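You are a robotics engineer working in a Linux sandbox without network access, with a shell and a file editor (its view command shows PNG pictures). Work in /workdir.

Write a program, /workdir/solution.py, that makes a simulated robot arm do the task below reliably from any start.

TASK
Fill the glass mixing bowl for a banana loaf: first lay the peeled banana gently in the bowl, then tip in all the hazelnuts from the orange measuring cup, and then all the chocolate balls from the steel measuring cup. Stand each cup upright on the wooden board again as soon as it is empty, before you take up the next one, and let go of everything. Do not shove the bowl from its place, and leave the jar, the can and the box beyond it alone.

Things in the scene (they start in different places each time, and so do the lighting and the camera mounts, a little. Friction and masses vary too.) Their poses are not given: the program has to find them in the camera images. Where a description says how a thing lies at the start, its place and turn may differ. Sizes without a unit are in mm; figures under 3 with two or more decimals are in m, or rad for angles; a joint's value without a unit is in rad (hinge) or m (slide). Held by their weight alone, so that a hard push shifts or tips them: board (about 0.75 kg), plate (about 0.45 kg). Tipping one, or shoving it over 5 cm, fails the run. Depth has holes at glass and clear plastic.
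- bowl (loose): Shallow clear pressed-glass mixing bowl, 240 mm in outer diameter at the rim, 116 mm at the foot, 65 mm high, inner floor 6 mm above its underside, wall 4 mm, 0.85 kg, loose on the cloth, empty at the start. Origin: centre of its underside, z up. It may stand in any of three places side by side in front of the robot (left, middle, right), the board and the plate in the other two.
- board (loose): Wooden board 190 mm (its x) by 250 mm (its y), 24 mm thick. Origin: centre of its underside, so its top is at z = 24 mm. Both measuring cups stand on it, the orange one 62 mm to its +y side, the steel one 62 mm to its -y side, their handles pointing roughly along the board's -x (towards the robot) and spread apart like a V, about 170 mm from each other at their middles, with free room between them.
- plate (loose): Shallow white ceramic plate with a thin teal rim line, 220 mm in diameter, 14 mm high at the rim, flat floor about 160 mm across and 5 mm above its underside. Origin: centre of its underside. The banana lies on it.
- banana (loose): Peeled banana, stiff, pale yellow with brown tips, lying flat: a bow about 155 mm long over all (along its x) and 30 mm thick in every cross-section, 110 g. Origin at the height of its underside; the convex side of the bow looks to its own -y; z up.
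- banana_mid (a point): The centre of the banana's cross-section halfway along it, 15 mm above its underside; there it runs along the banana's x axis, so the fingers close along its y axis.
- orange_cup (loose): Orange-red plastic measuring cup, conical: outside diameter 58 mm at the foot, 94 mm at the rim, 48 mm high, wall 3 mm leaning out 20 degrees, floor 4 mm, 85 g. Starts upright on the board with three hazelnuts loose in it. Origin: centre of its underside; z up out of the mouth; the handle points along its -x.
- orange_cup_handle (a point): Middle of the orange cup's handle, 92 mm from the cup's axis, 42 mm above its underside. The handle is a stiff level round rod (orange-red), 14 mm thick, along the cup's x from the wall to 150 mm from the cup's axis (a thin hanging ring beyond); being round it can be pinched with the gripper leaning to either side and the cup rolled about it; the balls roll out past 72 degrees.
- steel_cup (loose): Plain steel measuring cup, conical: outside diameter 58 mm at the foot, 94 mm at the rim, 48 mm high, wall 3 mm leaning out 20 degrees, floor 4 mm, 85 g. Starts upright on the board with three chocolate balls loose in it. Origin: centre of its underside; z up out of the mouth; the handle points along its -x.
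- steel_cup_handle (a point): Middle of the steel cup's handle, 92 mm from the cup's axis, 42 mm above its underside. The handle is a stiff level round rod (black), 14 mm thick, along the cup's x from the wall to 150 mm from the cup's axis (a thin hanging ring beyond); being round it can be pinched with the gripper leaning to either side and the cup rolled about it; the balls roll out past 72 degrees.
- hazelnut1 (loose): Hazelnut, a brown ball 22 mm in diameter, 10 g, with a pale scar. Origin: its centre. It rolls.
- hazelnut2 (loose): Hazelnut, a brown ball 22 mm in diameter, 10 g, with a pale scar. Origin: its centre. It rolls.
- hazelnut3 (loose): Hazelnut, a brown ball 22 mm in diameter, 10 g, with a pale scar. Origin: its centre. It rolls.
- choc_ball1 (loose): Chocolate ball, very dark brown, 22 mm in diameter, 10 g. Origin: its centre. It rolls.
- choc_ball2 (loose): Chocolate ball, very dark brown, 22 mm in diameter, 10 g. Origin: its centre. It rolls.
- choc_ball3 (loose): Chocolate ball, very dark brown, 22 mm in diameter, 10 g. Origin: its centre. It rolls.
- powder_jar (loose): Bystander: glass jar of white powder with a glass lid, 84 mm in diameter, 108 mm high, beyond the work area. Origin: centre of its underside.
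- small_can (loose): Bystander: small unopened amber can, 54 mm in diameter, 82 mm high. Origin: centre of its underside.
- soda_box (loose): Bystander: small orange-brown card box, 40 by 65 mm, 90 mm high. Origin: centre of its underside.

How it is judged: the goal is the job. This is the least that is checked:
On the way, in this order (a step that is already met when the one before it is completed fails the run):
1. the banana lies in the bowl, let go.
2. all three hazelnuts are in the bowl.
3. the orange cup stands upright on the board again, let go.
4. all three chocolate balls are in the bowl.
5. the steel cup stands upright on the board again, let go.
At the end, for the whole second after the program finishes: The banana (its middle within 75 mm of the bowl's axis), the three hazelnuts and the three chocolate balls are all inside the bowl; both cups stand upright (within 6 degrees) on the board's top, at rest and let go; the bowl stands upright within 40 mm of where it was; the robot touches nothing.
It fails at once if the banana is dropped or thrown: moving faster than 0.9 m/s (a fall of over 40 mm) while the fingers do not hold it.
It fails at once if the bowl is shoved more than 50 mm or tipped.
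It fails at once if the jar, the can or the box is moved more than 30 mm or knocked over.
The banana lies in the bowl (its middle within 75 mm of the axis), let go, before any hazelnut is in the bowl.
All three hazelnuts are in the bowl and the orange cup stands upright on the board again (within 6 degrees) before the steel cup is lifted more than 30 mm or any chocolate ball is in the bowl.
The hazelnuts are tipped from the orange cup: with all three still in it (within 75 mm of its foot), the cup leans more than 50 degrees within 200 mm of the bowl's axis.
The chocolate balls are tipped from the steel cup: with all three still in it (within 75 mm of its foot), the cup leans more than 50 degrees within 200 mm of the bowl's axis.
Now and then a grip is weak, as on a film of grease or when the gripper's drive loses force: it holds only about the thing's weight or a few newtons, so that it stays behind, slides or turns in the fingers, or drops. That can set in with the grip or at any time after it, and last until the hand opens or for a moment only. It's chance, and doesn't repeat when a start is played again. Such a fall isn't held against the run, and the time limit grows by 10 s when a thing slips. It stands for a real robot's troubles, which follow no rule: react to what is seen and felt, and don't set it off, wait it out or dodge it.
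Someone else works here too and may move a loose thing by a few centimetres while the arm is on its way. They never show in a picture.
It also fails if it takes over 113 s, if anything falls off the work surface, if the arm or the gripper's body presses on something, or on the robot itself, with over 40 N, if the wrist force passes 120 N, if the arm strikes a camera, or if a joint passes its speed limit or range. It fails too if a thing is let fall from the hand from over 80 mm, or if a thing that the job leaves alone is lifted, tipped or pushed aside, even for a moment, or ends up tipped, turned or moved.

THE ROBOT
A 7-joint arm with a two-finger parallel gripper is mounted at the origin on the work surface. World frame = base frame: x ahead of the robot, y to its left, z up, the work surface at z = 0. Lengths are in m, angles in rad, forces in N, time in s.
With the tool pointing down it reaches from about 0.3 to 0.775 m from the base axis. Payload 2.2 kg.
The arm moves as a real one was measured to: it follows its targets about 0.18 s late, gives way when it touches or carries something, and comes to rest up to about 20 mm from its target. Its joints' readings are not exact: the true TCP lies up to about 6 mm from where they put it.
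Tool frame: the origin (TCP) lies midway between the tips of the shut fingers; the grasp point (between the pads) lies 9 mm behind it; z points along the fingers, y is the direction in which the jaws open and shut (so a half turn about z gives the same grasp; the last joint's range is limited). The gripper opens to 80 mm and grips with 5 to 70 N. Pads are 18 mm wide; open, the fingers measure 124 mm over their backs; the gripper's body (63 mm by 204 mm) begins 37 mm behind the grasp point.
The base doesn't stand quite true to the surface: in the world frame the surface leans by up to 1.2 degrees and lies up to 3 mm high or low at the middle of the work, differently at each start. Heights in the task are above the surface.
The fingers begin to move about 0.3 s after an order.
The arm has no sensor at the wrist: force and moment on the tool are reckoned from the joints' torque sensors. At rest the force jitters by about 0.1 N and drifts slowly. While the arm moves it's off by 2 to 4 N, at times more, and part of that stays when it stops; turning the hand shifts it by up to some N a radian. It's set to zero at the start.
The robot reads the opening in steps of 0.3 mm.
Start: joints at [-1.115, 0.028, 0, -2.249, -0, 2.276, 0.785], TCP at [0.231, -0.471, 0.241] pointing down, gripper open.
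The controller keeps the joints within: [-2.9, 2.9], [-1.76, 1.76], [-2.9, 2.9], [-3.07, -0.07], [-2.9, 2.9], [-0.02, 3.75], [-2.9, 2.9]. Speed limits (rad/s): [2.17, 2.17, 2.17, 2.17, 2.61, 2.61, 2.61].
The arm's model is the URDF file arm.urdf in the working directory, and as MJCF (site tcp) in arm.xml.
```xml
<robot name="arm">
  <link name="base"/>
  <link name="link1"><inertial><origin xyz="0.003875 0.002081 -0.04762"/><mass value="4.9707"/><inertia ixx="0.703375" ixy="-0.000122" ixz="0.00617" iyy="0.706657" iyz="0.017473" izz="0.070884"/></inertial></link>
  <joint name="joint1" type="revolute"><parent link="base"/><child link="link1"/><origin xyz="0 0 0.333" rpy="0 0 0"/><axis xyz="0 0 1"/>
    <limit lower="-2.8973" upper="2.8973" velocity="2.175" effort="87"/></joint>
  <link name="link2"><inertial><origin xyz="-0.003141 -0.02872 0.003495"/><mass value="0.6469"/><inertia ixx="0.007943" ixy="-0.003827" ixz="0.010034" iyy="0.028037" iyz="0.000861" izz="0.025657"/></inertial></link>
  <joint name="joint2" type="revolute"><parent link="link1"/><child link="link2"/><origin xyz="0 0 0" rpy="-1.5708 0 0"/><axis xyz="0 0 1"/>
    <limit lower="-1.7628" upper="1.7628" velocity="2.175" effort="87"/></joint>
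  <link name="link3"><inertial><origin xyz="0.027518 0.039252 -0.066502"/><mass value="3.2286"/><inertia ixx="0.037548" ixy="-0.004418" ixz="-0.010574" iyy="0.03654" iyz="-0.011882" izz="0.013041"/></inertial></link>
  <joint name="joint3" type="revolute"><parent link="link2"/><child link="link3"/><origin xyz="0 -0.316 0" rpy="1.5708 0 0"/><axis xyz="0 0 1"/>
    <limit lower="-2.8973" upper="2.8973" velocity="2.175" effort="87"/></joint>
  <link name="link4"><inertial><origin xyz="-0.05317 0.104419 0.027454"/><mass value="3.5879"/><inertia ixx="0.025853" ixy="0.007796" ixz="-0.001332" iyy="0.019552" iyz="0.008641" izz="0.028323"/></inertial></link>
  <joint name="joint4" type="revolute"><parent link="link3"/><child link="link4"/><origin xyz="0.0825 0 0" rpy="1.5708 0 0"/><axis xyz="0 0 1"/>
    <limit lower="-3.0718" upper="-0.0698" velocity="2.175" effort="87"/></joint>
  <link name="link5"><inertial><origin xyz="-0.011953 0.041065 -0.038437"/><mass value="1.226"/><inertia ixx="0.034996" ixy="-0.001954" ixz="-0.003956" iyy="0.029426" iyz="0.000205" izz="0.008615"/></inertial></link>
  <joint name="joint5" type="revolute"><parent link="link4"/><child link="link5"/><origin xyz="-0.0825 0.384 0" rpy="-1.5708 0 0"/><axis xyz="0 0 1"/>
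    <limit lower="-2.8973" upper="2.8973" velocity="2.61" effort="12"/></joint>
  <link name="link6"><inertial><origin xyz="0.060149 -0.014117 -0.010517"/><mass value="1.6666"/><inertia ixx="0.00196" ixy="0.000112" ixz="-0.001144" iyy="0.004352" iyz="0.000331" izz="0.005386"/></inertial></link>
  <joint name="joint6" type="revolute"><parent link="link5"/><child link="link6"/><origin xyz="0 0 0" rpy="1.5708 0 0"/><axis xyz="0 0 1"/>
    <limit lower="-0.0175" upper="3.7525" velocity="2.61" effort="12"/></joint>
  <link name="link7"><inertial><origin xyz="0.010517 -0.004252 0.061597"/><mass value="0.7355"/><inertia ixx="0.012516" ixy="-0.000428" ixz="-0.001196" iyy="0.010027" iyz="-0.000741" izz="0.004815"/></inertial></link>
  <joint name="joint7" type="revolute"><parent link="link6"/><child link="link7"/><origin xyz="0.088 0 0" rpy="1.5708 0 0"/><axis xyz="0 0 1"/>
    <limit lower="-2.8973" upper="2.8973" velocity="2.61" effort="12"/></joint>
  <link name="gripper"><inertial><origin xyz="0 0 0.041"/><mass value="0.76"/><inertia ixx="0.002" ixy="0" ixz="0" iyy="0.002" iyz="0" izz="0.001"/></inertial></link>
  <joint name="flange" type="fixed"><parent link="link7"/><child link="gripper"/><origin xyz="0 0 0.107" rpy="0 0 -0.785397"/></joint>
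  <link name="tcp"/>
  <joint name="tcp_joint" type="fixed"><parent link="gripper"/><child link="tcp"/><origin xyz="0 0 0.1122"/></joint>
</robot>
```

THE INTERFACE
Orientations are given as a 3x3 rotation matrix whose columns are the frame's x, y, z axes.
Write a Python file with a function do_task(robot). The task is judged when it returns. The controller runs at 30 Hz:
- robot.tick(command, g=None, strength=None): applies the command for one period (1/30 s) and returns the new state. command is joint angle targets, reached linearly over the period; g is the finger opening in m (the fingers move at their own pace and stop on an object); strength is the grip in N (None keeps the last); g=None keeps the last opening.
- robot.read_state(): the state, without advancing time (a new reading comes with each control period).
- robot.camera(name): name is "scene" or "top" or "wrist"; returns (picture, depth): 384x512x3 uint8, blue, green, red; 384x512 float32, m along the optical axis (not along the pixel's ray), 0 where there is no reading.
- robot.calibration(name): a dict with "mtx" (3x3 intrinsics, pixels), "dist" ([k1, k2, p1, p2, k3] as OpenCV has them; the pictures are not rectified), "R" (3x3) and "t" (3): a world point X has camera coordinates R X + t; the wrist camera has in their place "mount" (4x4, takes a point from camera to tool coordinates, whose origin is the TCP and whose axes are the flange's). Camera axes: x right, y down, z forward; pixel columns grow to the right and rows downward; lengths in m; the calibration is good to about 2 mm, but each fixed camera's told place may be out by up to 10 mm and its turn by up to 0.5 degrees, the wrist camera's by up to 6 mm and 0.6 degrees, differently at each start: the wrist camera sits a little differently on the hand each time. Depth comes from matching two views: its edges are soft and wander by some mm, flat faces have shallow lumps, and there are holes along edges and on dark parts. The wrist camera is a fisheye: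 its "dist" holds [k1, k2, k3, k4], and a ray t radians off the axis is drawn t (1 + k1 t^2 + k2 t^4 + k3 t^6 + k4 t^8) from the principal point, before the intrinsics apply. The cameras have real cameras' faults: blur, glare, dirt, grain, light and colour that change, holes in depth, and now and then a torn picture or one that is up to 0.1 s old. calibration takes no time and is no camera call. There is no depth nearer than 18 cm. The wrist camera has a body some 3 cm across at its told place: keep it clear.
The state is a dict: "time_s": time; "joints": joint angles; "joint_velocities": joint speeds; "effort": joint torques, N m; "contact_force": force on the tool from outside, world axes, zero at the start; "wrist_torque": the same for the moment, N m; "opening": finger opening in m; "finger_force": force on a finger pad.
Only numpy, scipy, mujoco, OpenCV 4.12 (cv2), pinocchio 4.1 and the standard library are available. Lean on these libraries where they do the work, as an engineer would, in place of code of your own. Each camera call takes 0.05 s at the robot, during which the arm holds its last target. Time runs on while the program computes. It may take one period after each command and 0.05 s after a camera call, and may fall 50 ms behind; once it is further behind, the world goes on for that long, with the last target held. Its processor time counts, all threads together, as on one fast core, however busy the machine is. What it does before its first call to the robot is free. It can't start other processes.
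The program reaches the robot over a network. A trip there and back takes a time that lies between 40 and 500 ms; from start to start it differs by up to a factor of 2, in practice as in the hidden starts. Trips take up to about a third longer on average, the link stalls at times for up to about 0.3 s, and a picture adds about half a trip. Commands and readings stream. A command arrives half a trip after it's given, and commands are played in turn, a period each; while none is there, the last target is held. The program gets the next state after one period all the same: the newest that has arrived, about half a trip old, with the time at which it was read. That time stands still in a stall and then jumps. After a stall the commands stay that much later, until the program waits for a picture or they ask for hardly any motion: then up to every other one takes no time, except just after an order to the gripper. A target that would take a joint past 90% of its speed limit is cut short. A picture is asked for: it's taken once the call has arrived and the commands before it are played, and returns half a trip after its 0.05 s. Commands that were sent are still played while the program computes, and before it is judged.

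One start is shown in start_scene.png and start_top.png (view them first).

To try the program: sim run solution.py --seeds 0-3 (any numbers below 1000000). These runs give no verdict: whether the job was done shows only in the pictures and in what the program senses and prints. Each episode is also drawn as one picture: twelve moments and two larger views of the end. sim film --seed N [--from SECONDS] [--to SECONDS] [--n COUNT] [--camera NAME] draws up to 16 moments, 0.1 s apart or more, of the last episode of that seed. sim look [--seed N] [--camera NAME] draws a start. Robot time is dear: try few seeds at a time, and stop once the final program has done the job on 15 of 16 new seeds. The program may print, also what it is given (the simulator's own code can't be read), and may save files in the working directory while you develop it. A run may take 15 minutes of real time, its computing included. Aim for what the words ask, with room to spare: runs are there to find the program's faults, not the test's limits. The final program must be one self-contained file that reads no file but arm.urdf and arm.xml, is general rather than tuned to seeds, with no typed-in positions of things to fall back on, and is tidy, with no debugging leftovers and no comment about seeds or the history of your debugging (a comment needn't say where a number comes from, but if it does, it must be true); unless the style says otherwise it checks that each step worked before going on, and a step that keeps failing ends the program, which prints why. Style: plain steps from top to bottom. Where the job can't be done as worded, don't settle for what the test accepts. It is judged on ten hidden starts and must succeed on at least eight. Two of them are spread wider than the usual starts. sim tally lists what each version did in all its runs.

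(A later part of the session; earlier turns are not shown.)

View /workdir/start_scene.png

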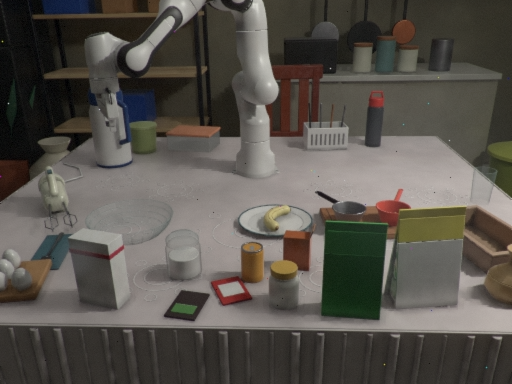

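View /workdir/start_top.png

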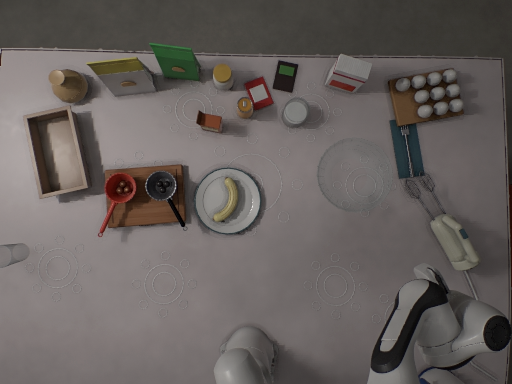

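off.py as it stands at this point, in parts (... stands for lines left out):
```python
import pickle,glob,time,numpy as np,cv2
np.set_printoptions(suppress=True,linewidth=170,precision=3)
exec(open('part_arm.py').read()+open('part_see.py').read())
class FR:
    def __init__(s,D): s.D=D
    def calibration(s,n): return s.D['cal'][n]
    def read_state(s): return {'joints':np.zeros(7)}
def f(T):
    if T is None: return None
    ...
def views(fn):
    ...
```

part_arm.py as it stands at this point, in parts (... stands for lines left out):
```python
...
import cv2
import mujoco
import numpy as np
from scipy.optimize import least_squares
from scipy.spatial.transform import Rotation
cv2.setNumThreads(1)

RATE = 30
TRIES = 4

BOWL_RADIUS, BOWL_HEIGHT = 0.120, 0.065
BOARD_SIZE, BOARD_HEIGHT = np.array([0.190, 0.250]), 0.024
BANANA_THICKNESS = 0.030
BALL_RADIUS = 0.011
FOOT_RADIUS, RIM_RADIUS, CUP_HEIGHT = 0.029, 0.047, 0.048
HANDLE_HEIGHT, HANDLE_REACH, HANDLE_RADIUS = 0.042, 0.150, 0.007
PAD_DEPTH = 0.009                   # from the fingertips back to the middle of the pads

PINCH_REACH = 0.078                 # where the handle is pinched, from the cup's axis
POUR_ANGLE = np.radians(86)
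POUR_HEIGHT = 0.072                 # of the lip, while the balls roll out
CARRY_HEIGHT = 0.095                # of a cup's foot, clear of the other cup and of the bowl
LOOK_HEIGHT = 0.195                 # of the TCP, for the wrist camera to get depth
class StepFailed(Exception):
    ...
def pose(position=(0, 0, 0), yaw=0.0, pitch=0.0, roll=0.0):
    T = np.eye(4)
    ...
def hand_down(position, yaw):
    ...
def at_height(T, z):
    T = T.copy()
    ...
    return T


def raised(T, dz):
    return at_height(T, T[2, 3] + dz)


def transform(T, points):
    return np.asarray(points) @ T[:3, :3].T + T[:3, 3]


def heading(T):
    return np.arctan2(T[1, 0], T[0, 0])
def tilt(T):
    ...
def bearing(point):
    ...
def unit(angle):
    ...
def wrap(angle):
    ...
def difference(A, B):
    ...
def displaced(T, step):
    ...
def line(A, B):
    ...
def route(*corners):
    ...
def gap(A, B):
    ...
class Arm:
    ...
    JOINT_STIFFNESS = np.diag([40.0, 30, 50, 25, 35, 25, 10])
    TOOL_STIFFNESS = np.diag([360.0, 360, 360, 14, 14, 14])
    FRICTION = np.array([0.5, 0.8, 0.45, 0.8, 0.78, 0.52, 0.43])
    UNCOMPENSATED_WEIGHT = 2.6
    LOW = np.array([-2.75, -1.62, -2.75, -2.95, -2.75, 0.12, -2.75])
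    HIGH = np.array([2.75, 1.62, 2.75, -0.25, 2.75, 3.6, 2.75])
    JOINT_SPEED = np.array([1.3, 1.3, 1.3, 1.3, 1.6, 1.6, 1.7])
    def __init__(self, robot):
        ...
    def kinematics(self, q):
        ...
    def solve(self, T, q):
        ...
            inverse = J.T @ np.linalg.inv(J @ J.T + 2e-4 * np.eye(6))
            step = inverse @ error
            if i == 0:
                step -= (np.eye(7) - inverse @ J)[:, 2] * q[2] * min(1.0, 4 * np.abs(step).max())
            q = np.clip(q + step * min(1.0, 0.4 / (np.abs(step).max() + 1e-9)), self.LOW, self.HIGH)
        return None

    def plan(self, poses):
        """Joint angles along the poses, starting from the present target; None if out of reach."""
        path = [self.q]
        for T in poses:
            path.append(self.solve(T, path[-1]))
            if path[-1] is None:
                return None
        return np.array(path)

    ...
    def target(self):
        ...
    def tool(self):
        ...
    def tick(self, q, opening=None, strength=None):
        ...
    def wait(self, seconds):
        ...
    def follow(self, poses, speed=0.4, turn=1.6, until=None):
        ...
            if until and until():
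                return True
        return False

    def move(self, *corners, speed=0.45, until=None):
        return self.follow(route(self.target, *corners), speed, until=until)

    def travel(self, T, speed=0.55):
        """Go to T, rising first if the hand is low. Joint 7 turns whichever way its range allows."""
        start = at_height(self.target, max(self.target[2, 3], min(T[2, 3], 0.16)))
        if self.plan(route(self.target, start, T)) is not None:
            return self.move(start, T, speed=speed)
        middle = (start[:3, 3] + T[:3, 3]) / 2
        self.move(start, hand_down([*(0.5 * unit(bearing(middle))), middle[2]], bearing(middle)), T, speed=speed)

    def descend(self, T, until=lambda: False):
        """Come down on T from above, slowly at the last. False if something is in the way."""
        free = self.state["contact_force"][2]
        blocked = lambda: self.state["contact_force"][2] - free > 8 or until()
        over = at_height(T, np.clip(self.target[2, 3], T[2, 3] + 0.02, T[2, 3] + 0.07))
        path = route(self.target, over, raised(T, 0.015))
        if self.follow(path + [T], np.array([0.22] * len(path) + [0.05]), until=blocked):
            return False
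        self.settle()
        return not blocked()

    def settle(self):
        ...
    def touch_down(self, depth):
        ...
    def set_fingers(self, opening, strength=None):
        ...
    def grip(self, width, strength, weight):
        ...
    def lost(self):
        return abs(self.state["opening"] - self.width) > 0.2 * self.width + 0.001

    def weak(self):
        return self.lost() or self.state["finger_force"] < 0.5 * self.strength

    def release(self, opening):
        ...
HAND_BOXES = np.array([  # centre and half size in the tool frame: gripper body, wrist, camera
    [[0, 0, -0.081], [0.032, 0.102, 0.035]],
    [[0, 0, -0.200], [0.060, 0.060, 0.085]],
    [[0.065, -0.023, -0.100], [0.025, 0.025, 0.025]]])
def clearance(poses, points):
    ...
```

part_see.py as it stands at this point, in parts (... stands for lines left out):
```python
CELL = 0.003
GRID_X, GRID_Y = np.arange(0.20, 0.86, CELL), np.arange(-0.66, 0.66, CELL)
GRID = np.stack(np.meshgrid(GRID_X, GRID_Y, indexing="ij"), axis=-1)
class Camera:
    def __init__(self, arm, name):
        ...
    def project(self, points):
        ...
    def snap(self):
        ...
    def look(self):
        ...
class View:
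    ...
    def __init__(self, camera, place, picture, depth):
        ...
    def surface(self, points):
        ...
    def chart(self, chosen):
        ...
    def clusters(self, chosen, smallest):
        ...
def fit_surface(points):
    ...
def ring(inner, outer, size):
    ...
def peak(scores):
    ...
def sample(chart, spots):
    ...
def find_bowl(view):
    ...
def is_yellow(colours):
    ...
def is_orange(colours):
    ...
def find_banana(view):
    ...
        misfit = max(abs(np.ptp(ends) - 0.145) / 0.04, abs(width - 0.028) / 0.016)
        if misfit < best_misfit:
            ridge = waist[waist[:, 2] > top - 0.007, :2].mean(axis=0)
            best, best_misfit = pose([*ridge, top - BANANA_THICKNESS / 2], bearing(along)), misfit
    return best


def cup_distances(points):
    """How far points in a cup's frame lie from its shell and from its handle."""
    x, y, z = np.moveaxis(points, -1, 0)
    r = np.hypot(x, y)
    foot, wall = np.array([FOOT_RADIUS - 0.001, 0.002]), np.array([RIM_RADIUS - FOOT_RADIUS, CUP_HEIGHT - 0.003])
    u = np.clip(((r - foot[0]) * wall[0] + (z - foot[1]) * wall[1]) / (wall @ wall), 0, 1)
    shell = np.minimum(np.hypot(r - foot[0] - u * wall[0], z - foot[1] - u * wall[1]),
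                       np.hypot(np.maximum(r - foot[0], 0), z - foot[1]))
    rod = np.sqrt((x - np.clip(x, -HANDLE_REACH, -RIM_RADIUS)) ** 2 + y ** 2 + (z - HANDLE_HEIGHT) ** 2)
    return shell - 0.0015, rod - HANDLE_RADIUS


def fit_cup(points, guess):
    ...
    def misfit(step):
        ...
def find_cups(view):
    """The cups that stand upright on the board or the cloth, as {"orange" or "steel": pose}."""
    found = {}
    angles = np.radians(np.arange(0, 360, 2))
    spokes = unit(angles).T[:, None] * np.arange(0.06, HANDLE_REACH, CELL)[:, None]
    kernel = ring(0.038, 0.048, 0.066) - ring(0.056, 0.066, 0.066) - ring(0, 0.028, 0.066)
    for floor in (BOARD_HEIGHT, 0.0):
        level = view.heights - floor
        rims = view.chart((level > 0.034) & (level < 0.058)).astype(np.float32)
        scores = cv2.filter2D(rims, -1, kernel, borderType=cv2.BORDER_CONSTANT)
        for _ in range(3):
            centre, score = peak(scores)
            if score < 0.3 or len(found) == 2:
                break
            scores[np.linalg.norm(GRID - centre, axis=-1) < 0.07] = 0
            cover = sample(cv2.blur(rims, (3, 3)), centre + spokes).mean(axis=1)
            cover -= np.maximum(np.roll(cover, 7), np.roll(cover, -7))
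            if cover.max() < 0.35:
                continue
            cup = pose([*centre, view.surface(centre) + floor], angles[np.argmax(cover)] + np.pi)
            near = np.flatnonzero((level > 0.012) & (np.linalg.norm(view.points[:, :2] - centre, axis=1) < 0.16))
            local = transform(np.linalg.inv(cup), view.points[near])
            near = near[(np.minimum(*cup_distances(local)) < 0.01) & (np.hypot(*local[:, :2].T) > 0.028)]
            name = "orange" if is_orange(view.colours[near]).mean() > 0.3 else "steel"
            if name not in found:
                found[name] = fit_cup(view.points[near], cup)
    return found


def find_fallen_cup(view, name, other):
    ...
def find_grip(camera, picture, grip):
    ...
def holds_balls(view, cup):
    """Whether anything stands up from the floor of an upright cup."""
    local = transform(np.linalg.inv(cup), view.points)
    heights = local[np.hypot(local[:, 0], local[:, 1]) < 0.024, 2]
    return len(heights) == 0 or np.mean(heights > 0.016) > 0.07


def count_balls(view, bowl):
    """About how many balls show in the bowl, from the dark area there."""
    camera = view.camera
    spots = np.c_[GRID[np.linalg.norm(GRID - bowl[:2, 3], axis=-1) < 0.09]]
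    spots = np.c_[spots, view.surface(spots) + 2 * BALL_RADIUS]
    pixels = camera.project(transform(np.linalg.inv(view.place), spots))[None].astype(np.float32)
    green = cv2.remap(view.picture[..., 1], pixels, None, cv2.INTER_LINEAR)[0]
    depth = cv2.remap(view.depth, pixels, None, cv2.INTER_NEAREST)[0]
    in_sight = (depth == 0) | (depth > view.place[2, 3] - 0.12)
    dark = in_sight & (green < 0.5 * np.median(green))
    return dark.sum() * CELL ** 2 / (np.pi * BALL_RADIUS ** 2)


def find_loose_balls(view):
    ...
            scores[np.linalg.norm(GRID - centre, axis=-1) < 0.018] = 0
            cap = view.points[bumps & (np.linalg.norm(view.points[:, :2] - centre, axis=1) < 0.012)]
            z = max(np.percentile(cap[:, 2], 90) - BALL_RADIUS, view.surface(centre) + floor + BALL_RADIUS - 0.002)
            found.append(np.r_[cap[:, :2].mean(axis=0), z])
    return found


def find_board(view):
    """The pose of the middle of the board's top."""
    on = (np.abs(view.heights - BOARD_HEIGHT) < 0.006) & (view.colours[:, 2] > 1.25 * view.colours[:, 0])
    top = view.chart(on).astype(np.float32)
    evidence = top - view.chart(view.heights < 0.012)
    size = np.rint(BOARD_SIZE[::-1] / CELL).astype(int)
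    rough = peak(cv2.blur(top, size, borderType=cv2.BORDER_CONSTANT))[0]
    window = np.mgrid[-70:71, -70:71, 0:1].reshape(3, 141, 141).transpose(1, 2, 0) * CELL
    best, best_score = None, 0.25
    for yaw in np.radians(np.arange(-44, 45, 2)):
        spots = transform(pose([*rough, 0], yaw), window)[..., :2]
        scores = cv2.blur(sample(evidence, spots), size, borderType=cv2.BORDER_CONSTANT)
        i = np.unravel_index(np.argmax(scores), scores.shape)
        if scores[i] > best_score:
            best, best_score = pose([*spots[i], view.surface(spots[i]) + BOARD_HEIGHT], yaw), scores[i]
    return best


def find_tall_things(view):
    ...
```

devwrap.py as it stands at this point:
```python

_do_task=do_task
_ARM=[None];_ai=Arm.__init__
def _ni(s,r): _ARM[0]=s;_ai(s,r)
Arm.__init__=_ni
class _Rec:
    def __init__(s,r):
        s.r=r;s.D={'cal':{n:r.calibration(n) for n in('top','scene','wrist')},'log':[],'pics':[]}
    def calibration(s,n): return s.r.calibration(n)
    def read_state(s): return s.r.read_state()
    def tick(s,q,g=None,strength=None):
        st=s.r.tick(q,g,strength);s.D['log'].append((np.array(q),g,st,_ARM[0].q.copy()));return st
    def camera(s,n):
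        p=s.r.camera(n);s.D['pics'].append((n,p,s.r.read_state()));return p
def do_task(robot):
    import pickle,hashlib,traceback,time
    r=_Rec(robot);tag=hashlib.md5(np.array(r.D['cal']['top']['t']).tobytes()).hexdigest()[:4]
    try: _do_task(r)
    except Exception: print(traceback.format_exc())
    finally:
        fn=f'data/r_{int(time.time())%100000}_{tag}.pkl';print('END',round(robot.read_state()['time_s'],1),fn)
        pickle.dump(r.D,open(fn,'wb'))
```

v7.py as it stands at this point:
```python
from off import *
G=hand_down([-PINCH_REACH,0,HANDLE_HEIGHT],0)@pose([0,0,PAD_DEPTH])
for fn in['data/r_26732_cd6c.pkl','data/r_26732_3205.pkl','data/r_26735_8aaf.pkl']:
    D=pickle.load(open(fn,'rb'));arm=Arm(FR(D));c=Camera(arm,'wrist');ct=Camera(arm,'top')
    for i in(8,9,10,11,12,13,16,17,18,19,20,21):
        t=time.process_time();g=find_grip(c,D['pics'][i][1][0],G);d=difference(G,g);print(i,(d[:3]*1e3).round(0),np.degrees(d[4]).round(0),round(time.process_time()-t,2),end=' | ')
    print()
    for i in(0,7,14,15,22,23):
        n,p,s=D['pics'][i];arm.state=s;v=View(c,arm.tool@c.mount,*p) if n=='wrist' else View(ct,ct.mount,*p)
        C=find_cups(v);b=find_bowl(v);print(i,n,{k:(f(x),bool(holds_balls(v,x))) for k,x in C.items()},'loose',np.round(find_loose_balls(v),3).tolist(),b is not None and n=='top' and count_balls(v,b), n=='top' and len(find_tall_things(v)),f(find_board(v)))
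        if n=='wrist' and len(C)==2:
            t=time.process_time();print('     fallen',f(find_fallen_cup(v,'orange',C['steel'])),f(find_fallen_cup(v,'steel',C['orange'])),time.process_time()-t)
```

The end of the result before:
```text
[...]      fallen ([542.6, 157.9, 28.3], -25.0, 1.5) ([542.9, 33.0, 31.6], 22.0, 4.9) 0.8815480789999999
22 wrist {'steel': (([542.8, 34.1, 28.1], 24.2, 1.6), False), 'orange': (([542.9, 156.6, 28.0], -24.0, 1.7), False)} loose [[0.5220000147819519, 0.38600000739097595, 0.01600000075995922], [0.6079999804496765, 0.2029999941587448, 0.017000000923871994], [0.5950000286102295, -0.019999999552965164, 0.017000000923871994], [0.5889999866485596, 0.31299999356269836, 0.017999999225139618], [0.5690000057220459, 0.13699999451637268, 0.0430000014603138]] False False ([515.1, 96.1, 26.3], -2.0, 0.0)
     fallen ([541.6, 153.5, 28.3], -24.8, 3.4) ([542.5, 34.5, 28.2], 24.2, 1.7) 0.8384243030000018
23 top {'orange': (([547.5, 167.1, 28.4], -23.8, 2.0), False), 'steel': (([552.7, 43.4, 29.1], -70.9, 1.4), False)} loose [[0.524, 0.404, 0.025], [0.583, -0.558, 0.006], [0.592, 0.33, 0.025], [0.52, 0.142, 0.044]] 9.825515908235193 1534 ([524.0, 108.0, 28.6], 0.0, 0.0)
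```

```bash
cd /workdir; python3 - <<'E'
s=open('part_arm.py').read()
s=s.replace('''        over = at_height(T, np.clip(self.target[2, 3], T[2, 3] + 0.02, T[2, 3] + 0.07))
        path = route(self.target, over, raised(T, 0.015))
''','''        over = backed(T, np.clip(self.target[2, 3] - T[2, 3], 0.02, 0.07))
        path = route(self.target, over, backed(T, 0.015))
''').replace("Come down on T from above, slowly at the last.","Come down on T along the fingers, slowly at the last.")
s=s.replace('''def transform(T''','''def backed(T, distance):
    """A tool pose drawn back along the fingers."""
    return T @ pose([0, 0, -distance])


def transform(T''')
s=s.replace('''        return abs(self.state["opening"] - self.width) > 0.2 * self.width + 0.001
''','''        return self.state["opening"] < 0.2 * self.width
''').replace('''        return self.lost() or self.state["finger_force"] < 0.5 * self.strength''','''        return (abs(self.state["opening"] - self.width) > 0.001 + 0.2 * self.width
                or self.state["finger_force"] < 0.5 * self.strength)''')
a=s.index("    def travel");b=s.index("    def descend")
s=s[:a]+'''    def travel(self, T, speed=0.55, until=None):
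        """Go to T, rising first if the hand is low, and turning the way round that joint 7 allows."""
        start = at_height(self.target, max(self.target[2, 3], min(T[2, 3], 0.16)))
        middle = (start[:3, 3] + T[:3, 3]) / 2
        detour = hand_down([*(0.5 * unit(bearing(middle))), middle[2]], bearing(middle) + np.pi / 4)
        direct = self.plan(route(self.target, start, T)) is not None
        return self.move(*([start, T] if direct else [start, detour, T]), speed=speed, until=until)

    def can_reach(self, T):
        front = hand_down([*(0.5 * unit(bearing(T[:3, 3]))), 0.2], bearing(T[:3, 3]) + np.pi / 4)
        start = self.solve(front, np.array([bearing(T[:3, 3]), 0.1, 0, -2.2, 0, 2.3, 0]))
        return self.plan(route(front, backed(T, 0.1), T), start) is not None

'''+s[b:]
s=s.replace('''    def plan(self, poses):
        """Joint angles along the poses, starting from the present target; None if out of reach."""
        path = [self.q]''','''    def plan(self, poses, start=None):
        """Joint angles along the poses, from start or the present target; None if out of reach."""
        path = [self.q if start is None else start]''')
s+='''
def underside(T):
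    """The z of the lowest corner of the gripper's body."""
    centre, half = HAND_BOXES[0]
    return transform(T, centre)[2] - np.abs(T[2, :3]) @ half

'''
open('part_arm.py','w').write(s)

s=open('part_see.py').read()
s=s.replace('''    spokes = unit(angles).T[:, None] * np.arange(0.06, HANDLE_REACH, CELL)[:, None]
''','''    spokes = unit(angles).T[:, None] * np.arange(0.057, 0.135, CELL)[:, None]
    beside = 0.017 * unit(angles + np.pi / 2).T[:, None]
''').replace('''            cover = sample(cv2.blur(rims, (3, 3)), centre + spokes).mean(axis=1)
            cover -= np.maximum(np.roll(cover, 7), np.roll(cover, -7))
            if cover.max() < 0.35:
''','''            left, middle, right = (sample(soft, centre + spokes + side * beside) for side in (-1, 0, 1))
            cover = (middle - left - right).mean(axis=1)
            if cover.max() < 0.35:
''').replace("        scores = cv2.filter2D(rims, -1, kernel, borderType=cv2.BORDER_CONSTANT)\n","        soft = cv2.blur(rims, (3, 3))\n        scores = cv2.filter2D(rims, -1, kernel, borderType=cv2.BORDER_CONSTANT)\n").replace("score < 0.3 or len(found)","score < 0.2 or len(found)")
a=s.index("def count_balls");b=s.index("def find_board")
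s=s[:a]+'''def ball_coloured(view):
    """A mask on the ground grid of where a top view is as dark as chocolate or as brown as a hazelnut."""
    spots = np.dstack([GRID, view.surface(GRID) + 1.5 * BALL_RADIUS])
    pixels = view.camera.project(transform(np.linalg.inv(view.place), spots)).astype(np.float32)
    around = cv2.medianBlur(view.picture, 41).astype(np.float32) + 2
    _, green, red = cv2.split(cv2.remap((view.picture + np.float32(2)) / around, pixels, None, cv2.INTER_LINEAR))
    depth = cv2.remap(view.depth, pixels, None, cv2.INTER_NEAREST, borderValue=0.1)
    in_sight = (depth == 0) | (depth > view.place[2, 3] - 0.15)
    return in_sight & ((green < 0.36) | ((green < 0.62) & (red > 1.22 * green)))


def count_balls(view, bowl):
    """About how many balls a top view shows in the bowl."""
    inside = np.linalg.norm(GRID - bowl[:2, 3], axis=-1) < 0.09
    return (ball_coloured(view) & inside).sum() * CELL ** 2 / (np.pi * BALL_RADIUS ** 2)


def find_spilt_balls(view, first_view, bowl, board, cups):
    """Roughly where balls lie loose in a top view: new dark spots on the cloth, bumps on the board."""
    was_dark = cv2.dilate(ball_coloured(first_view).astype(np.uint8), np.ones((5, 5), np.uint8)) > 0
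    level = np.dstack([GRID, view.surface(GRID) + BOARD_HEIGHT])
    beyond_board = (np.abs(transform(np.linalg.inv(board), level)[..., :2]) - BOARD_SIZE / 2).max(axis=-1)
    bumps = view.chart(np.abs(view.heights - BOARD_HEIGHT - 0.019) < 0.008) > 0
    spots = np.where(beyond_board > 0.005, ball_coloured(view) & ~was_dark, bumps)
    spots &= np.linalg.norm(GRID - bowl[:2, 3], axis=-1) > 0.085
    spots &= np.linalg.norm(GRID, axis=-1) < 0.79
    for cup in cups:
        local = transform(np.linalg.inv(cup), level) * [1, 1, 0] + [0, 0, HANDLE_HEIGHT]
        spots &= (np.hypot(local[..., 0], local[..., 1]) > RIM_RADIUS + 0.012) & (cup_distances(local)[1] > 0.013)
    spots = cv2.morphologyEx(spots.astype(np.uint8), cv2.MORPH_OPEN, np.ones((3, 3), np.uint8))
    _, _, stats, centres = cv2.connectedComponentsWithStats(spots)
    balls = stats[1:, cv2.CC_STAT_AREA] * CELL ** 2 / (np.pi * BALL_RADIUS ** 2)
    return [GRID[0, 0] + CELL * centre[::-1] for centre in centres[1:][(balls > 0.35) & (balls < 3.5)]]


def find_ball(view, near, floor):
    """The centre of a ball that lies near a spot, on a floor that high above the work surface."""
    level = view.heights - floor
    chosen = (level > 0.013) & (level < 0.032) & (view.colours[:, 1] < 0.7)
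    chosen &= np.linalg.norm(view.points[:, :2] - near, axis=1) < 0.06
    scores = (cv2.filter2D(view.chart(chosen).astype(np.float32), -1, ring(0, 0.009, 0.01))
              - cv2.filter2D(view.chart(level > 0.013).astype(np.float32), -1, ring(0.014, 0.022, 0.023)))
    centre, score = peak(scores * (np.linalg.norm(GRID - near, axis=-1) < 0.04))
    if score < 0.3:
        return None
    cap = view.points[chosen & (np.linalg.norm(view.points[:, :2] - centre, axis=1) < 0.012)]
    return np.r_[cap[:, :2].mean(axis=0), max(np.percentile(cap[:, 2], 90) - BALL_RADIUS,
                                              view.surface(centre) + floor + BALL_RADIUS)]


'''+s[b:]
s=s.replace('''def cup_distances''','''def banana_offset(view):
    """How far along the tool's x the middle of a held banana is, from where its end shows."""
    camera = view.camera
    colours = (cv2.blur(view.picture, (3, 3)) + np.float32(2)) / view.cloth
    yellow = is_yellow(colours.reshape(-1, 3)).reshape(view.depth.shape) & camera.usable & (view.depth == 0)
    count, labels, stats, _ = cv2.connectedComponentsWithStats(yellow.astype(np.uint8))
    if count < 2:
        return 0.0
    rays = camera.rays[labels == 1 + np.argmax(stats[1:, cv2.CC_STAT_AREA])] @ camera.mount[:3, :3].T
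    along = camera.mount[0, 3] + rays[:, 0] / rays[:, 2] * (-PAD_DEPTH - camera.mount[2, 3])
    return np.clip(along.max() - BANANA_LENGTH / 2, -0.035, 0.035)


def cup_distances''')
open('part_see.py','w').write(s)
s=open('part_arm.py').read().replace("BANANA_THICKNESS = 0.030","BANANA_LENGTH, BANANA_THICKNESS = 0.155, 0.030");open('part_arm.py','w').write(s)
E
cat > part_task.py <<'E'

# ---------------------------------------------------------------- the scene

class Scene:
    """Where everything was last seen, and the looks that keep it up to date."""

    def __init__(self, arm):
        self.arm = arm
        self.top, self.wrist = Camera(arm, "top"), Camera(arm, "wrist")
        for _ in range(TRIES):
            self.first_view = view = self.top.look()
            self.bowl, self.banana = find_bowl(view), find_banana(view)
            self.board, self.cups = find_board(view), find_cups(view)
            if len(self.cups) == 2 and not any(T is None for T in (self.bowl, self.banana, self.board)):
                break
        else:
            raise StepFailed("the top camera does not show the bowl, the banana, the board and both cups")
        self.homes = {name: np.linalg.inv(self.board) @ levelled(cup) for name, cup in self.cups.items()}
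        self.tall = find_tall_things(view)
        self.first_seen = {"bowl": self.bowl, "banana": self.banana, "board": self.board}
        self.offsets = []

    def align_top_camera(self, name, seen):
        """Learn the top camera's offset from the first wrist sightings; the median allows for one moved thing."""
        if name in self.first_seen:
            self.offsets.append(seen[:2, 3] - self.first_seen.pop(name)[:2, 3])
            if not self.first_seen:
                shift = pose([*np.median(self.offsets, axis=0), 0])
                self.top.mount = shift @ self.top.mount
                self.tall = transform(shift, self.tall)
                self.first_view = View(self.top, self.top.mount, self.first_view.picture, self.first_view.depth)

    def look_from_top(self, standing_cups=()):
        """Follow the bowl, the board and the named cups if they show; heights stay as the wrist saw them."""
        view = self.top.look()

        def followed(old, new):
            return old if new is None or gap(old, new) > 0.08 else at_height(new, old[2, 3])

        self.bowl = followed(self.bowl, find_bowl(view))
        if standing_cups:
            self.board = followed(self.board, find_board(view))
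            cups = find_cups(view)
            self.cups.update({name: followed(self.cups[name], cups.get(name)) for name in standing_cups})
        return view

    def step_aside(self):
        """Draw the hand back out of the top camera's way."""
        side = bearing(self.arm.target[:3, 3])
        self.arm.travel(hand_down([*(0.31 * unit(side)), 0.27], side))
        self.arm.wait(0.3)

    def look_at_bowl(self):
        for _ in range(TRIES):
            view = self.wrist.look()
            bowl = find_bowl(view)
            if bowl is not None and gap(bowl, self.bowl) < 0.1:
                self.bowl = bowl
                self.align_top_camera("bowl", bowl)
                return view
            self.arm.move(raised(self.arm.target, 0.02))
        raise StepFailed("the bowl is not to be seen from above it")

    def look_for_banana(self):
        """Hover over the banana and measure it, asking the top camera if it is not there."""
        arm = self.arm
        for _ in range(TRIES):
            over = hand_down(self.banana[:3, 3] + [0, 0, LOOK_HEIGHT - 0.01], across(self.banana))
            arm.travel(over @ pose([-0.025, 0, 0]))
            view = self.wrist.look()
            seen = find_banana(view)
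            if seen is None:
                self.step_aside()
                seen = find_banana(self.top.look())
            elif gap(seen, over) < 0.06:
                self.banana = seen
                self.align_top_camera("banana", seen)
                return view
            self.banana = self.banana if seen is None else seen
        raise StepFailed("the banana is not to be found")

    def look_for_cup(self, name):
        """Hover over a cup and measure it, asking the top camera if it is not there."""
        arm = self.arm

        def find(view):
            upright = find_cups(view)
            if OTHER[name] in upright and gap(upright[OTHER[name]], self.cups[OTHER[name]]) < 0.08:
                self.cups[OTHER[name]] = upright[OTHER[name]]
            if name in upright and tilt(upright[name]) < 0.07:
                return upright[name]
            fallen = find_fallen_cup(view, name, self.cups[OTHER[name]])
            return upright.get(name) if fallen is None else fallen

        for _ in range(TRIES):
            cup = self.cups[name]
            over = over_handle(cup, self.bowl[2, 3] + LOOK_HEIGHT + (0.01 if self.on_board(cup) else 0.05))
            if not arm.can_reach(over):
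                over = hand_down([*cup[:2, 3], over[2, 3]], bearing(cup[:3, 3])) @ pose([-0.04, 0, 0])
            arm.travel(over)
            view = self.wrist.look()
            seen = find(view)
            if seen is None:
                self.step_aside()
                seen = find(self.top.look())
            elif gap(seen, cup) < 0.06:
                self.cups[name] = seen
                board = find_board(view)
                if board is not None and gap(board, self.board) < 0.08:
                    self.board = board
                    self.align_top_camera("board", board)
                return view
            self.cups[name] = cup if seen is None else seen
        raise StepFailed(f"the {name} cup is not to be found")

    def on_board(self, cup):
        """Whether a cup stands upright with its foot on the board."""
        place = transform(np.linalg.inv(self.board), cup[:3, 3])
        return (tilt(cup) < np.radians(6) and abs(place[2]) < 0.01
                and np.all(np.abs(place[:2]) < BOARD_SIZE / 2 - FOOT_RADIUS + 0.005))

    def obstacles(self, view):
        """Points for the hand to keep off: what a wrist view shows, the bowl's rim and the tall things."""
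        around = view.points[(view.heights > 0.02) & (np.linalg.norm(view.points - view.place[:3, 3], axis=1) < 0.4)]
        rim = transform(self.bowl, circle(BOWL_RADIUS, BOWL_HEIGHT, 180))
        return np.vstack([around[::max(1, len(around) // 2500)], rim, self.tall])

    def free_spot(self, name):
        """Where on the board to stand a cup: its first place, or the nearest that is well clear."""
        home, other = self.homes[name], np.linalg.inv(self.cups[OTHER[name]]) @ self.board
        handle = [[-reach, side, HANDLE_HEIGHT] for reach in (0.07, 0.09) for side in (-0.03, 0.03)]
        outline = np.vstack([circle(RIM_RADIUS, HANDLE_HEIGHT, 24), handle, [[-HANDLE_REACH, 0, HANDLE_HEIGHT]]])
        limit = BOARD_SIZE / 2 - FOOT_RADIUS - 0.02
        spots = np.array([[x, y, 0] for x in np.linspace(-limit[0], limit[0], 21)
                          for y in np.linspace(-limit[1], limit[1], 33)])
        outlines = transform(other, outline @ home[:3, :3].T + spots[:, None])
        room = np.minimum(*cup_distances(outlines)).min(axis=1)
        cost = np.linalg.norm(spots[:, :2] - home[:2, 3], axis=1) + 10 * np.maximum(0, 0.022 - room)
        cost[np.linalg.norm(transform(other, spots)[:, :2], axis=1) < 2 * RIM_RADIUS] = np.inf
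        return self.board @ pose(spots[np.argmin(cost)], heading(home))


OTHER = {"orange": "steel", "steel": "orange"}


def circle(radius, z, count):
    return np.c_[radius * unit(np.linspace(0, 2 * np.pi, count, endpoint=False)).T, np.full(count, z)]


def levelled(T):
    return pose(T[:3, 3], heading(T))


def across(banana):
    """The hand's yaw for closing across the banana, with the camera on the side away from the base."""
    outward = bearing(banana[:3, 3]) + 0.2
    return outward + wrap(2 * (heading(banana) - outward)) / 2


def over_handle(cup, z):
    return hand_down([*transform(cup, [-PINCH_REACH - 0.02, 0, HANDLE_HEIGHT])[:2], z], heading(cup))


# ---------------------------------------------------------------- the banana

def lay_banana(arm, scene):
    """Step 1: the banana lies in the bowl, let go."""
    arm.set_fingers(0.07)
    scene.look_for_banana()
    for _ in range(TRIES):
        if pick_up_banana(arm, scene):
            lower_banana_into_bowl(arm, scene)
        else:
            print("The banana was not held; trying again.")
        arm.set_fingers(0.055)
        view = scene.look_for_banana()
        bowl = find_bowl(view)
        if bowl is not None and gap(bowl, scene.bowl) < 0.06:
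            scene.bowl = bowl
        if gap(scene.banana, scene.bowl) < 0.055 and scene.banana[2, 3] - scene.bowl[2, 3] < 0.055:
            return
        arm.set_fingers(0.07)
    raise StepFailed("the banana could not be laid in the bowl")


def pick_up_banana(arm, scene):
    grasp = hand_down(scene.banana[:3, 3], across(scene.banana)) @ pose([0, 0, PAD_DEPTH - 0.001])
    if not arm.descend(grasp):
        return False
    if arm.grip(BANANA_THICKNESS, 30, weight=1.1):
        return True
    arm.release(0.055)
    return False


def lower_banana_into_bowl(arm, scene):
    """Carry the banana over, sink until it rests on the glass, and let go."""
    yaw = heading(arm.target) + (bearing(scene.bowl[:3, 3]) - bearing(arm.target[:3, 3])) / 2
    over = hand_down(scene.bowl[:3, 3] + [0, 0, LOOK_HEIGHT - 0.01], yaw) @ pose([-0.025, 0, 0])
    arm.move(raised(arm.target, 0.03), speed=0.12, until=arm.lost)
    if not arm.lost():
        arm.travel(over, speed=0.45, until=arm.lost)
    if not arm.lost():
        offset = banana_offset(scene.look_at_bowl())
        offset -= np.clip(offset, -0.008, 0.008)
        low = hand_down(scene.bowl[:3, 3] + [0, 0, 0.032], yaw) @ pose([-offset, 0, 0])
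        arm.descend(low, until=arm.lost)
    if arm.lost():
        print("The banana slipped out of the fingers.")
    else:
        arm.touch_down(arm.target[2, 3] - scene.bowl[2, 3] - 0.008)
    scene.banana = pose([*arm.tool[:2, 3], scene.bowl[2, 3] + BANANA_THICKNESS / 2], heading(arm.tool))
    arm.release(0.055)


# ---------------------------------------------------------------- the cups

def empty_cup(arm, scene, name, balls_wanted):
    """Steps 2 and 3, or 4 and 5: the cup's balls are tipped into the bowl and it stands on the board again."""
    arm.set_fingers(0.06)
    view = scene.look_for_cup(name)
    full, upset = True, False
    for _ in range(TRIES + 1):
        standing = scene.on_board(scene.cups[name])
        grip = pick_up_cup(arm, scene, name, view)
        if grip is not None and standing and full:
            pour(arm, scene, name, grip)
        if grip is not None:
            upset |= not stand_cup(arm, scene, name, grip)
        arm.set_fingers(0.06)
        view = scene.look_for_cup(name)
        if not scene.on_board(scene.cups[name]):
            print(f"The {name} cup does not stand on the board; picking it up again.")
            continue
        full = holds_balls(view, scene.cups[name])
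        if not full and count_balls(scene.look_from_top(), scene.bowl) < balls_wanted - 0.7:
            upset = True
        if upset and gather_spilt_balls(arm, scene, name):
            full = True
        if not full:
            return
        print(f"There are still balls in the {name} cup; trying again.")
        if upset:
            arm.set_fingers(0.06)
            view, upset = scene.look_for_cup(name), False
    raise StepFailed(f"the {name} cup could not be emptied and stood on the board")


def pinch(roll, lean, reach):
    """The tool's pose in a cup's frame when it holds the handle."""
    return pose([-reach, 0, HANDLE_HEIGHT], 0, 0, roll) @ pose(pitch=lean, roll=np.pi) @ pose([0, 0, PAD_DEPTH])


def choose_pinch(arm, cup, obstacles, floor):
    """The squarest pinch that keeps the hand upright and clear of everything."""
    options = []
    for roll in np.radians([0, 12, -12, 24, -24, 33, -33, 48, -48, 63, -63]):
        for lean in np.radians([0, 15, -15, 30, -30]):
            for reach in (PINCH_REACH, 0.11):
                hand = cup @ pinch(roll, lean, reach)
                cost = abs(roll) + abs(lean) + 0.8 * (np.pi - tilt(hand)) + 10 * (reach - PINCH_REACH)
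                if underside(hand) > floor + 0.012 and tilt(hand) > np.radians(125):
                    options.append((cost, roll, lean, reach))
    for room in (0.018, 0.006):
        for _, *choice in sorted(options)[:40]:
            hand = cup @ pinch(*choice)
            if clearance([hand, backed(hand, 0.04)], obstacles) > room and arm.can_reach(hand):
                return pinch(*choice)
    raise StepFailed("there is no room for the hand at the cup's handle")


def pick_up_cup(arm, scene, name, view):
    """Pinch the handle. Returns the tool's pose in the cup's frame, or None if the pinch did not take."""
    cup = scene.cups[name]
    if scene.on_board(cup):
        handle = transform(cup, [-PINCH_REACH, 0, HANDLE_HEIGHT])
        cup = pose(handle, heading(cup)) @ pose([PINCH_REACH, 0, -HANDLE_HEIGHT])
    grip = choose_pinch(arm, cup, scene.obstacles(view), view.surface(cup[:3, 3]))
    hand = cup @ grip
    if abs(wrap(heading(hand) - heading(arm.target))) > 0.6:
        arm.travel(at_height(hand, arm.target[2, 3]))
    if arm.descend(hand) and arm.grip(2 * HANDLE_RADIUS, 70, weight=1.0):
        return grip
    print(f"The {name} cup's handle was not held firmly.")
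    arm.release(0.045)
    arm.move(backed(arm.target, 0.05))
    return None


def slipped(arm, scene, grip):
    """Whether the pinch feels weak, or the wrist camera shows that the cup has moved in it."""
    if not arm.weak():
        _, picture, _ = scene.wrist.snap()
        seen = find_grip(scene.wrist, picture, grip)
        if not arm.weak() and not differs(grip, seen):
            return False
    print("The cup is slipping in the fingers.")
    return True


def differs(grip, seen):
    change = difference(grip, seen)
    return np.linalg.norm(change[3:]) > np.radians(11) or abs(change[0]) > 0.016


def tipping(bowl, yaw):
    """Poses of a cup as it tips forward over its far lip, just short of the bowl's middle."""
    poses = []
    for pitch in np.linspace(0, POUR_ANGLE, 16):
        foot_below_lip = CUP_HEIGHT * np.cos(pitch) - (RIM_RADIUS - FOOT_RADIUS) * np.sin(pitch)
        lowest = np.interp(pitch, [0, 0.8], [CARRY_HEIGHT, POUR_HEIGHT])
        lip = bowl[:3, 3] + [*(-0.02 * unit(yaw)), lowest + max(0, foot_below_lip)]
        poses.append(pose(lip, yaw, pitch) @ pose([-RIM_RADIUS, 0, -CUP_HEIGHT]))
    return poses


def plan_pour(arm, scene, grip, yaws):
    """Of the ways to face the bowl, the shortest with room for the joints and the hand: yaw, carry, tip."""
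    cup = arm.target @ np.linalg.inv(grip)
    lifted = at_height(cup, max(cup[2, 3], scene.board[2, 3] - BOARD_HEIGHT + CARRY_HEIGHT))
    best, best_cost = None, np.inf
    for yaw in yaws:
        cups = tipping(scene.bowl, yaw)
        carry, tip = [T @ grip for T in route(cup, lifted, cups[0])], [T @ grip for T in cups]
        path = arm.plan(carry[::2] + tip)
        if path is None:
            continue
        joint_room = np.minimum(path - arm.LOW, arm.HIGH - path).min()
        hand_room = clearance(carry[::3] + tip[::3], scene.tall)
        cost = (np.abs(np.diff(path, axis=0)).max(axis=1).sum()
                + 8 * max(0, 0.2 - joint_room) + 200 * max(0, 0.035 - hand_room))
        if hand_room > 0.005 and cost < best_cost:
            best, best_cost = (yaw, carry, tip), cost
    return best


def pour(arm, scene, name, grip):
    """Carry the cup to the bowl, tip it and level it again. Breaks off if it slips."""
    arm.move(raised(arm.target, 0.045), speed=0.12, until=arm.weak)
    if slipped(arm, scene, grip):
        return
    yaws = bearing(scene.bowl[:3, 3]) + np.radians([sign * turn for sign in (1, -1) for turn in range(60, 136, 15)])
    plan = plan_pour(arm, scene, grip, yaws)
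    if plan is not None:
        arm.follow(plan[1], 0.38, 1.4, until=arm.weak)
        if slipped(arm, scene, grip):
            return
        scene.look_from_top()
        plan = plan_pour(arm, scene, grip, plan[:1]) or plan_pour(arm, scene, grip, yaws)
    if plan is None:
        stand_cup(arm, scene, name, grip)
        raise StepFailed("the arm cannot tip the cup over the bowl")
    _, carry, tip = plan
    turn = np.array([0.95] * (len(carry) + 11) + [0.5] * 5)
    if arm.follow(carry + tip, 0.2, turn, until=arm.lost):
        return
    arm.wait(0.6)
    scene.look_from_top([OTHER[name]])
    if not arm.lost():
        extra = 0.04 if arm.weak() else 0.0
        arm.follow([raised(T, extra) for T in tip[::-1]], 0.35, 1.4, until=arm.lost)


def stand_cup(arm, scene, name, grip):
    """Stand the held cup on the board and let go. False if it fell or hung askew on the way."""
    spot = scene.free_spot(name)
    hand = hand_for_standing(arm, scene, spot, grip)
    if gap(arm.target, hand) > 0.03 and not arm.lost():
        # A cup that has drooped, or was picked up lying, hangs lower and needs more height.
        askew = arm.weak() or tilt(arm.target @ np.linalg.inv(grip)) > 0.1 or arm.drooped
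        over = raised(hand, CARRY_HEIGHT - BOARD_HEIGHT + (0.06 if askew else 0.005))
        arm.travel(over, speed=0.4, until=arm.lost)
    seen = grip
    if not arm.lost():
        seen = find_grip(scene.wrist, scene.wrist.snap()[1], grip)
        seen = seen if differs(grip, seen) else grip
        # The foot's lowest edge goes to its place first, and the cup is then eased down about that edge.
        hanging = hand @ np.linalg.inv(seen)
        foot = circle(FOOT_RADIUS, 0, 36)
        edge = foot[np.argmin(transform(hanging, foot)[:, 2])]
        touching = displaced(hand, np.r_[transform(spot, edge) - transform(hanging, edge), 0, 0, 0])
        pads = transform(spot @ seen, [0, 0, -PAD_DEPTH])
        resting = displaced(hand, np.r_[pads - transform(hand, [0, 0, -PAD_DEPTH]), 0, 0, 0])
        margin = 0.006 if seen is grip else 0.012
        arm.descend(raised(touching, margin), until=arm.lost)
    if arm.lost():
        print(f"The {name} cup slipped out of the fingers.")
        below = transform(arm.tool @ np.linalg.inv(grip), [0, 0, 0])
        scene.cups[name] = pose([*below[:2], scene.bowl[2, 3]], heading(arm.tool))
        arm.release(0.06)
        arm.move(raised(arm.target, 0.04))
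        return False
    arm.touch_down(2 * margin)
    if arm.tool[2, 3] - resting[2, 3] > 0.005:
        arm.set_fingers(0.0, 5)
        arm.wait(0.3)
        arm.move(resting, speed=0.06)
        arm.wait(0.3)
    arm.release(0.04)
    arm.move(backed(arm.target, 0.03), speed=0.2)
    scene.cups[name] = spot
    return seen is grip


def hand_for_standing(arm, scene, spot, grip):
    """The hand's pose with the cup level on the spot, or turned as much more upright as it needs to be."""
    level = spot @ grip
    pads = level @ pose([0, 0, -PAD_DEPTH])
    upright = difference(pads, hand_down(pads[:3, 3], heading(pads)))
    for share in np.linspace(0, 1, 9):
        hand = displaced(pads, share * upright) @ pose([0, 0, PAD_DEPTH])
        if underside(hand) > spot[2, 3] + 0.008 and clearance([hand], scene.tall) > 0.004 and arm.can_reach(hand):
            return hand
    return level


def gather_spilt_balls(arm, scene, name):
    """Put any balls that lie loose back in the cup, to be tipped with the rest. True if there were any."""
    scene.step_aside()
    gathered = False
    for _ in range(2 * TRIES):
        view = scene.look_from_top(list(scene.cups))
        spots = find_spilt_balls(view, scene.first_view, scene.bowl, scene.board, scene.cups.values())
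        results = [return_ball(arm, scene, name, spot) for spot in spots]
        gathered |= any(results)
        if all(result is None for result in results):
            return gathered
        scene.step_aside()
    raise StepFailed("spilt balls could not be picked up")


def return_ball(arm, scene, name, spot):
    """Put the ball at a spot in the cup. None if a close look shows no ball, False if it got away."""
    on_board = np.all(np.abs(transform(np.linalg.inv(scene.board), [*spot, 0])[:2]) < BOARD_SIZE / 2)
    floor = BOARD_HEIGHT if on_board else 0.0
    arm.set_fingers(0.042)
    arm.travel(hand_down([*spot, scene.bowl[2, 3] + floor + 0.16], bearing(spot)) @ pose([-0.02, 0, 0]))
    view = scene.wrist.look()
    ball = find_ball(view, spot, floor)
    if ball is None:
        return None
    print("Putting a spilt ball back in the cup.")
    obstacles = scene.obstacles(view)
    beside = view.points[(np.abs(np.linalg.norm(view.points - ball, axis=1) - 0.04) < 0.026)
                         & (view.points[:, 2] > ball[2] - 0.002)]

    def room(hand):
        outside = np.abs(transform(np.linalg.inv(hand), beside)[:, :2]) - [0.011, 0.036]
        in_fingers_way = np.sum(outside.max(axis=1) < 0)
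        return min(clearance([hand], obstacles), 0.02) - 0.0005 * in_fingers_way

    hand = max((hand_down(ball - [0, 0, 0.005], bearing(spot) + turn)
                for turn in np.radians([0, 30, -30, 60, -60, 90])), key=room)
    held = arm.descend(hand) and arm.grip(2 * BALL_RADIUS, 15, weight=0.1)
    if held:
        cup = scene.cups[name]
        inside = hand_down(cup[:3, 3] + [0, 0, 0.034], heading(cup))
        arm.travel(raised(inside, 0.05), until=arm.lost)
        held = not arm.lost() and arm.descend(inside)
    arm.release(0.036)
    return held


# ---------------------------------------------------------------- the task

def do_task(robot):
    arm = Arm(robot)
    try:
        scene = Scene(arm)
        lay_banana(arm, scene)
        empty_cup(arm, scene, "orange", balls_wanted=3)
        empty_cup(arm, scene, "steel", balls_wanted=6)
    except StepFailed as reason:
        print(f"Stopped: {reason}.")
    else:
        print("Done: the bowl is filled and both cups stand on the board.")
E
python3 - <<'E'
s=open('/workdir/part_task.py').read()
s=s.replace('''        if grip is not None and standing and full:
            pour(arm, scene, name, grip)
        if grip is not None:
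            upset |= not stand_cup(arm, scene, name, grip)
''','''        if grip is not None:
            level = standing and (not full or pour(arm, scene, name, grip))
            upset |= not stand_cup(arm, scene, name, grip, level)
''')
s=s.replace("level it again. Breaks off if it slips.","level it again. Breaks off, returning False, if it slips.")
s=s.replace("    if slipped(arm, scene, grip):\n        return\n","    if slipped(arm, scene, grip):\n        return False\n").replace("        if slipped(arm, scene, grip):\n            return\n","        if slipped(arm, scene, grip):\n            return False\n")
s=s.replace("        stand_cup(arm, scene, name, grip)\n        raise","        stand_cup(arm, scene, name, grip, level=True)\n        raise")
s=s.replace("until=arm.lost):\n        return\n","until=arm.lost):\n        return False\n").replace("0.35, 1.4, until=arm.lost)\n","0.35, 1.4, until=arm.lost)\n    return not arm.weak()\n")
s=s.replace("def stand_cup(arm, scene, name, grip):","def stand_cup(arm, scene, name, grip, level):").replace('''        askew = arm.weak() or tilt(arm.target @ np.linalg.inv(grip)) > 0.1 or arm.drooped
''','').replace("(0.06 if askew else 0.005)","(0.005 if level else 0.06)")
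open('/workdir/part_task.py','w').write(s)
s=open('/workdir/devwrap.py').read()
s=s.replace("class _Rec:",'''def _f(T):
    if isinstance(T,np.ndarray) and T.shape==(4,4): return f"({(T[:3,3]*1e3).round().astype(int).tolist()} {np.degrees(heading(T)):.0f} {np.degrees(tilt(T)):.0f})"
    if isinstance(T,dict): return ' '.join(k+_f(v) for k,v in T.items())
    if isinstance(T,(float,np.floating)): return f'{T:.3f}'
    if isinstance(T,(list,np.ndarray)): return str(np.round(T,3).tolist())
    return str(T)
_LINE=[]
def _trace(n,fmt=lambda a,r:_f(r)):
    fn=globals()[n]
    def w(*a,**k):
        r=fn(*a,**k);cam=a[0].camera.name[0] if isinstance(a[0],View) else ''
        _LINE.append(f"{_ARM[0].state['time_s']:.1f} {cam}:{n.replace('find_','')} {fmt(a,r)}");return r
    globals()[n]=w
for _n in 'find_bowl find_banana find_cups find_fallen_cup find_board holds_balls count_balls banana_offset find_spilt_balls find_ball pour stand_cup'.split(): _trace(_n)
_trace('find_grip',lambda a,r:f"{(difference(a[2],r)[:3]*1e3).round()} {np.degrees(difference(a[2],r)[4]):.0f}")
_trace('choose_pinch');_trace('plan_pour',lambda a,r:r and round(np.degrees(r[0])))
_print=print
def print(*a): _LINE.append('>> '+' '.join(map(str,a)));_print(round(_ARM[0].state['time_s'],1),*a)
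class _Rec:''').replace("        pickle.dump(r.D,open(fn,'wb'))","""        pickle.dump(r.D,open(fn,'wb'));open(fn[:-3]+'txt','w').write('\\n'.join(_LINE)+'\\n')
        _print(' | '.join(l for l in _LINE if any(k in l for k in('count','offset','grip','pinch'))))""")
open('/workdir/devwrap.py','w').write(s)
E
cat > v8.py <<'E'
from off import *
for fn in['data/r_26732_cd6c.pkl','data/r_26732_3205.pkl','data/r_26735_8aaf.pkl']:
    V=[]
    D=pickle.load(open(fn,'rb'));arm=Arm(FR(D));c=Camera(arm,'wrist');ct=Camera(arm,'top')
    def vw(i):
        n,p,s=D['pics'][i];arm.state=s;return View(c,arm.tool@c.mount,*p) if n=='wrist' else View(ct,ct.mount,*p)
    print(banana_offset(vw(4)))
    for i in(0,7,14,15,22,23): print(i,{k:f(x) for k,x in find_cups(vw(i)).items()})
    v0,v=vw(0),vw(23);b=find_bowl(v);t=time.process_time();print(count_balls(v,b),time.process_time()-t,find_spilt_balls(v,v0,b,find_board(v0),find_cups(v0).values()))
E
OMP_NUM_THREADS=1 OPENBLAS_NUM_THREADS=1 python3 v8.py
```

```text
-0.0008408685997627063
0 {'orange': ([492.0, -268.3, 27.3], -26.6, 4.2), 'steel': ([492.6, -387.9, 24.6], 31.3, 4.5)}
7 {'orange': ([489.2, -267.2, 23.6], -27.0, 1.5), 'steel': ([490.5, -391.3, 23.3], 29.8, 1.4)}
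14 {'orange': ([488.8, -268.9, 23.4], -26.0, 1.5), 'steel': ([490.8, -392.1, 23.3], 29.7, 1.9)}
15 {'steel': ([493.0, -391.5, 22.2], 29.6, 1.0), 'orange': ([491.6, -269.2, 21.5], -26.2, 1.5)}
22 {'steel': ([492.2, -391.9, 21.6], 29.3, 0.9), 'orange': ([491.1, -270.1, 21.3], -26.5, 1.2)}
23 {'orange': ([490.4, -271.3, 27.2], -25.3, 4.2)}
5.6585501254655695 0.03748096700000003 [array([ 0.266, -0.656])]
-0.00317449658412243
0 {'orange': ([567.6, 29.2, 25.1], -23.4, 2.4), 'steel': ([575.6, -95.8, 26.7], 24.4, 3.0)}
7 {'orange': ([576.9, 15.3, 28.8], -24.9, 1.0)}
14 {'orange': ([578.1, 13.2, 28.5], -25.0, 0.5), 'steel': ([579.1, -111.6, 29.3], 24.1, 0.6)}
15 {'steel': ([578.0, -114.6, 27.8], 24.1, 0.7), 'orange': ([576.7, 9.8, 26.3], -25.4, 0.7)}
22 {'steel': ([577.9, -112.8, 27.3], 23.9, 0.8), 'orange': ([576.9, 9.6, 26.1], -25.4, 0.4)}
23 {'orange': ([569.7, 28.1, 26.2], -23.6, 1.1)}
4.1669657827696245 0.04235867000000004 []
-0.002492572331274548
0 {'steel': ([552.4, 50.4, 29.5], 22.9, 4.5), 'orange': ([549.9, 168.6, 29.7], -25.1, 2.2)}
7 {'orange': ([538.7, 163.9, 31.2], -26.2, 1.5), 'steel': ([536.3, 41.7, 30.3], 22.8, 1.6)}
14 {'orange': ([537.5, 162.5, 30.9], -24.0, 1.4), 'steel': ([536.6, 42.0, 31.4], 22.8, 2.2)}
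15 {'steel': ([541.5, 35.9, 28.2], 22.8, 1.8), 'orange': ([543.2, 158.2, 28.1], -24.1, 2.6)}
22 {'steel': ([542.8, 34.1, 28.1], 24.2, 1.6), 'orange': ([542.9, 156.6, 28.0], -24.0, 1.7)}
23 {'orange': ([547.5, 167.1, 28.4], -23.8, 2.0)}
6.581911861420201 0.02402684399999977 []
```

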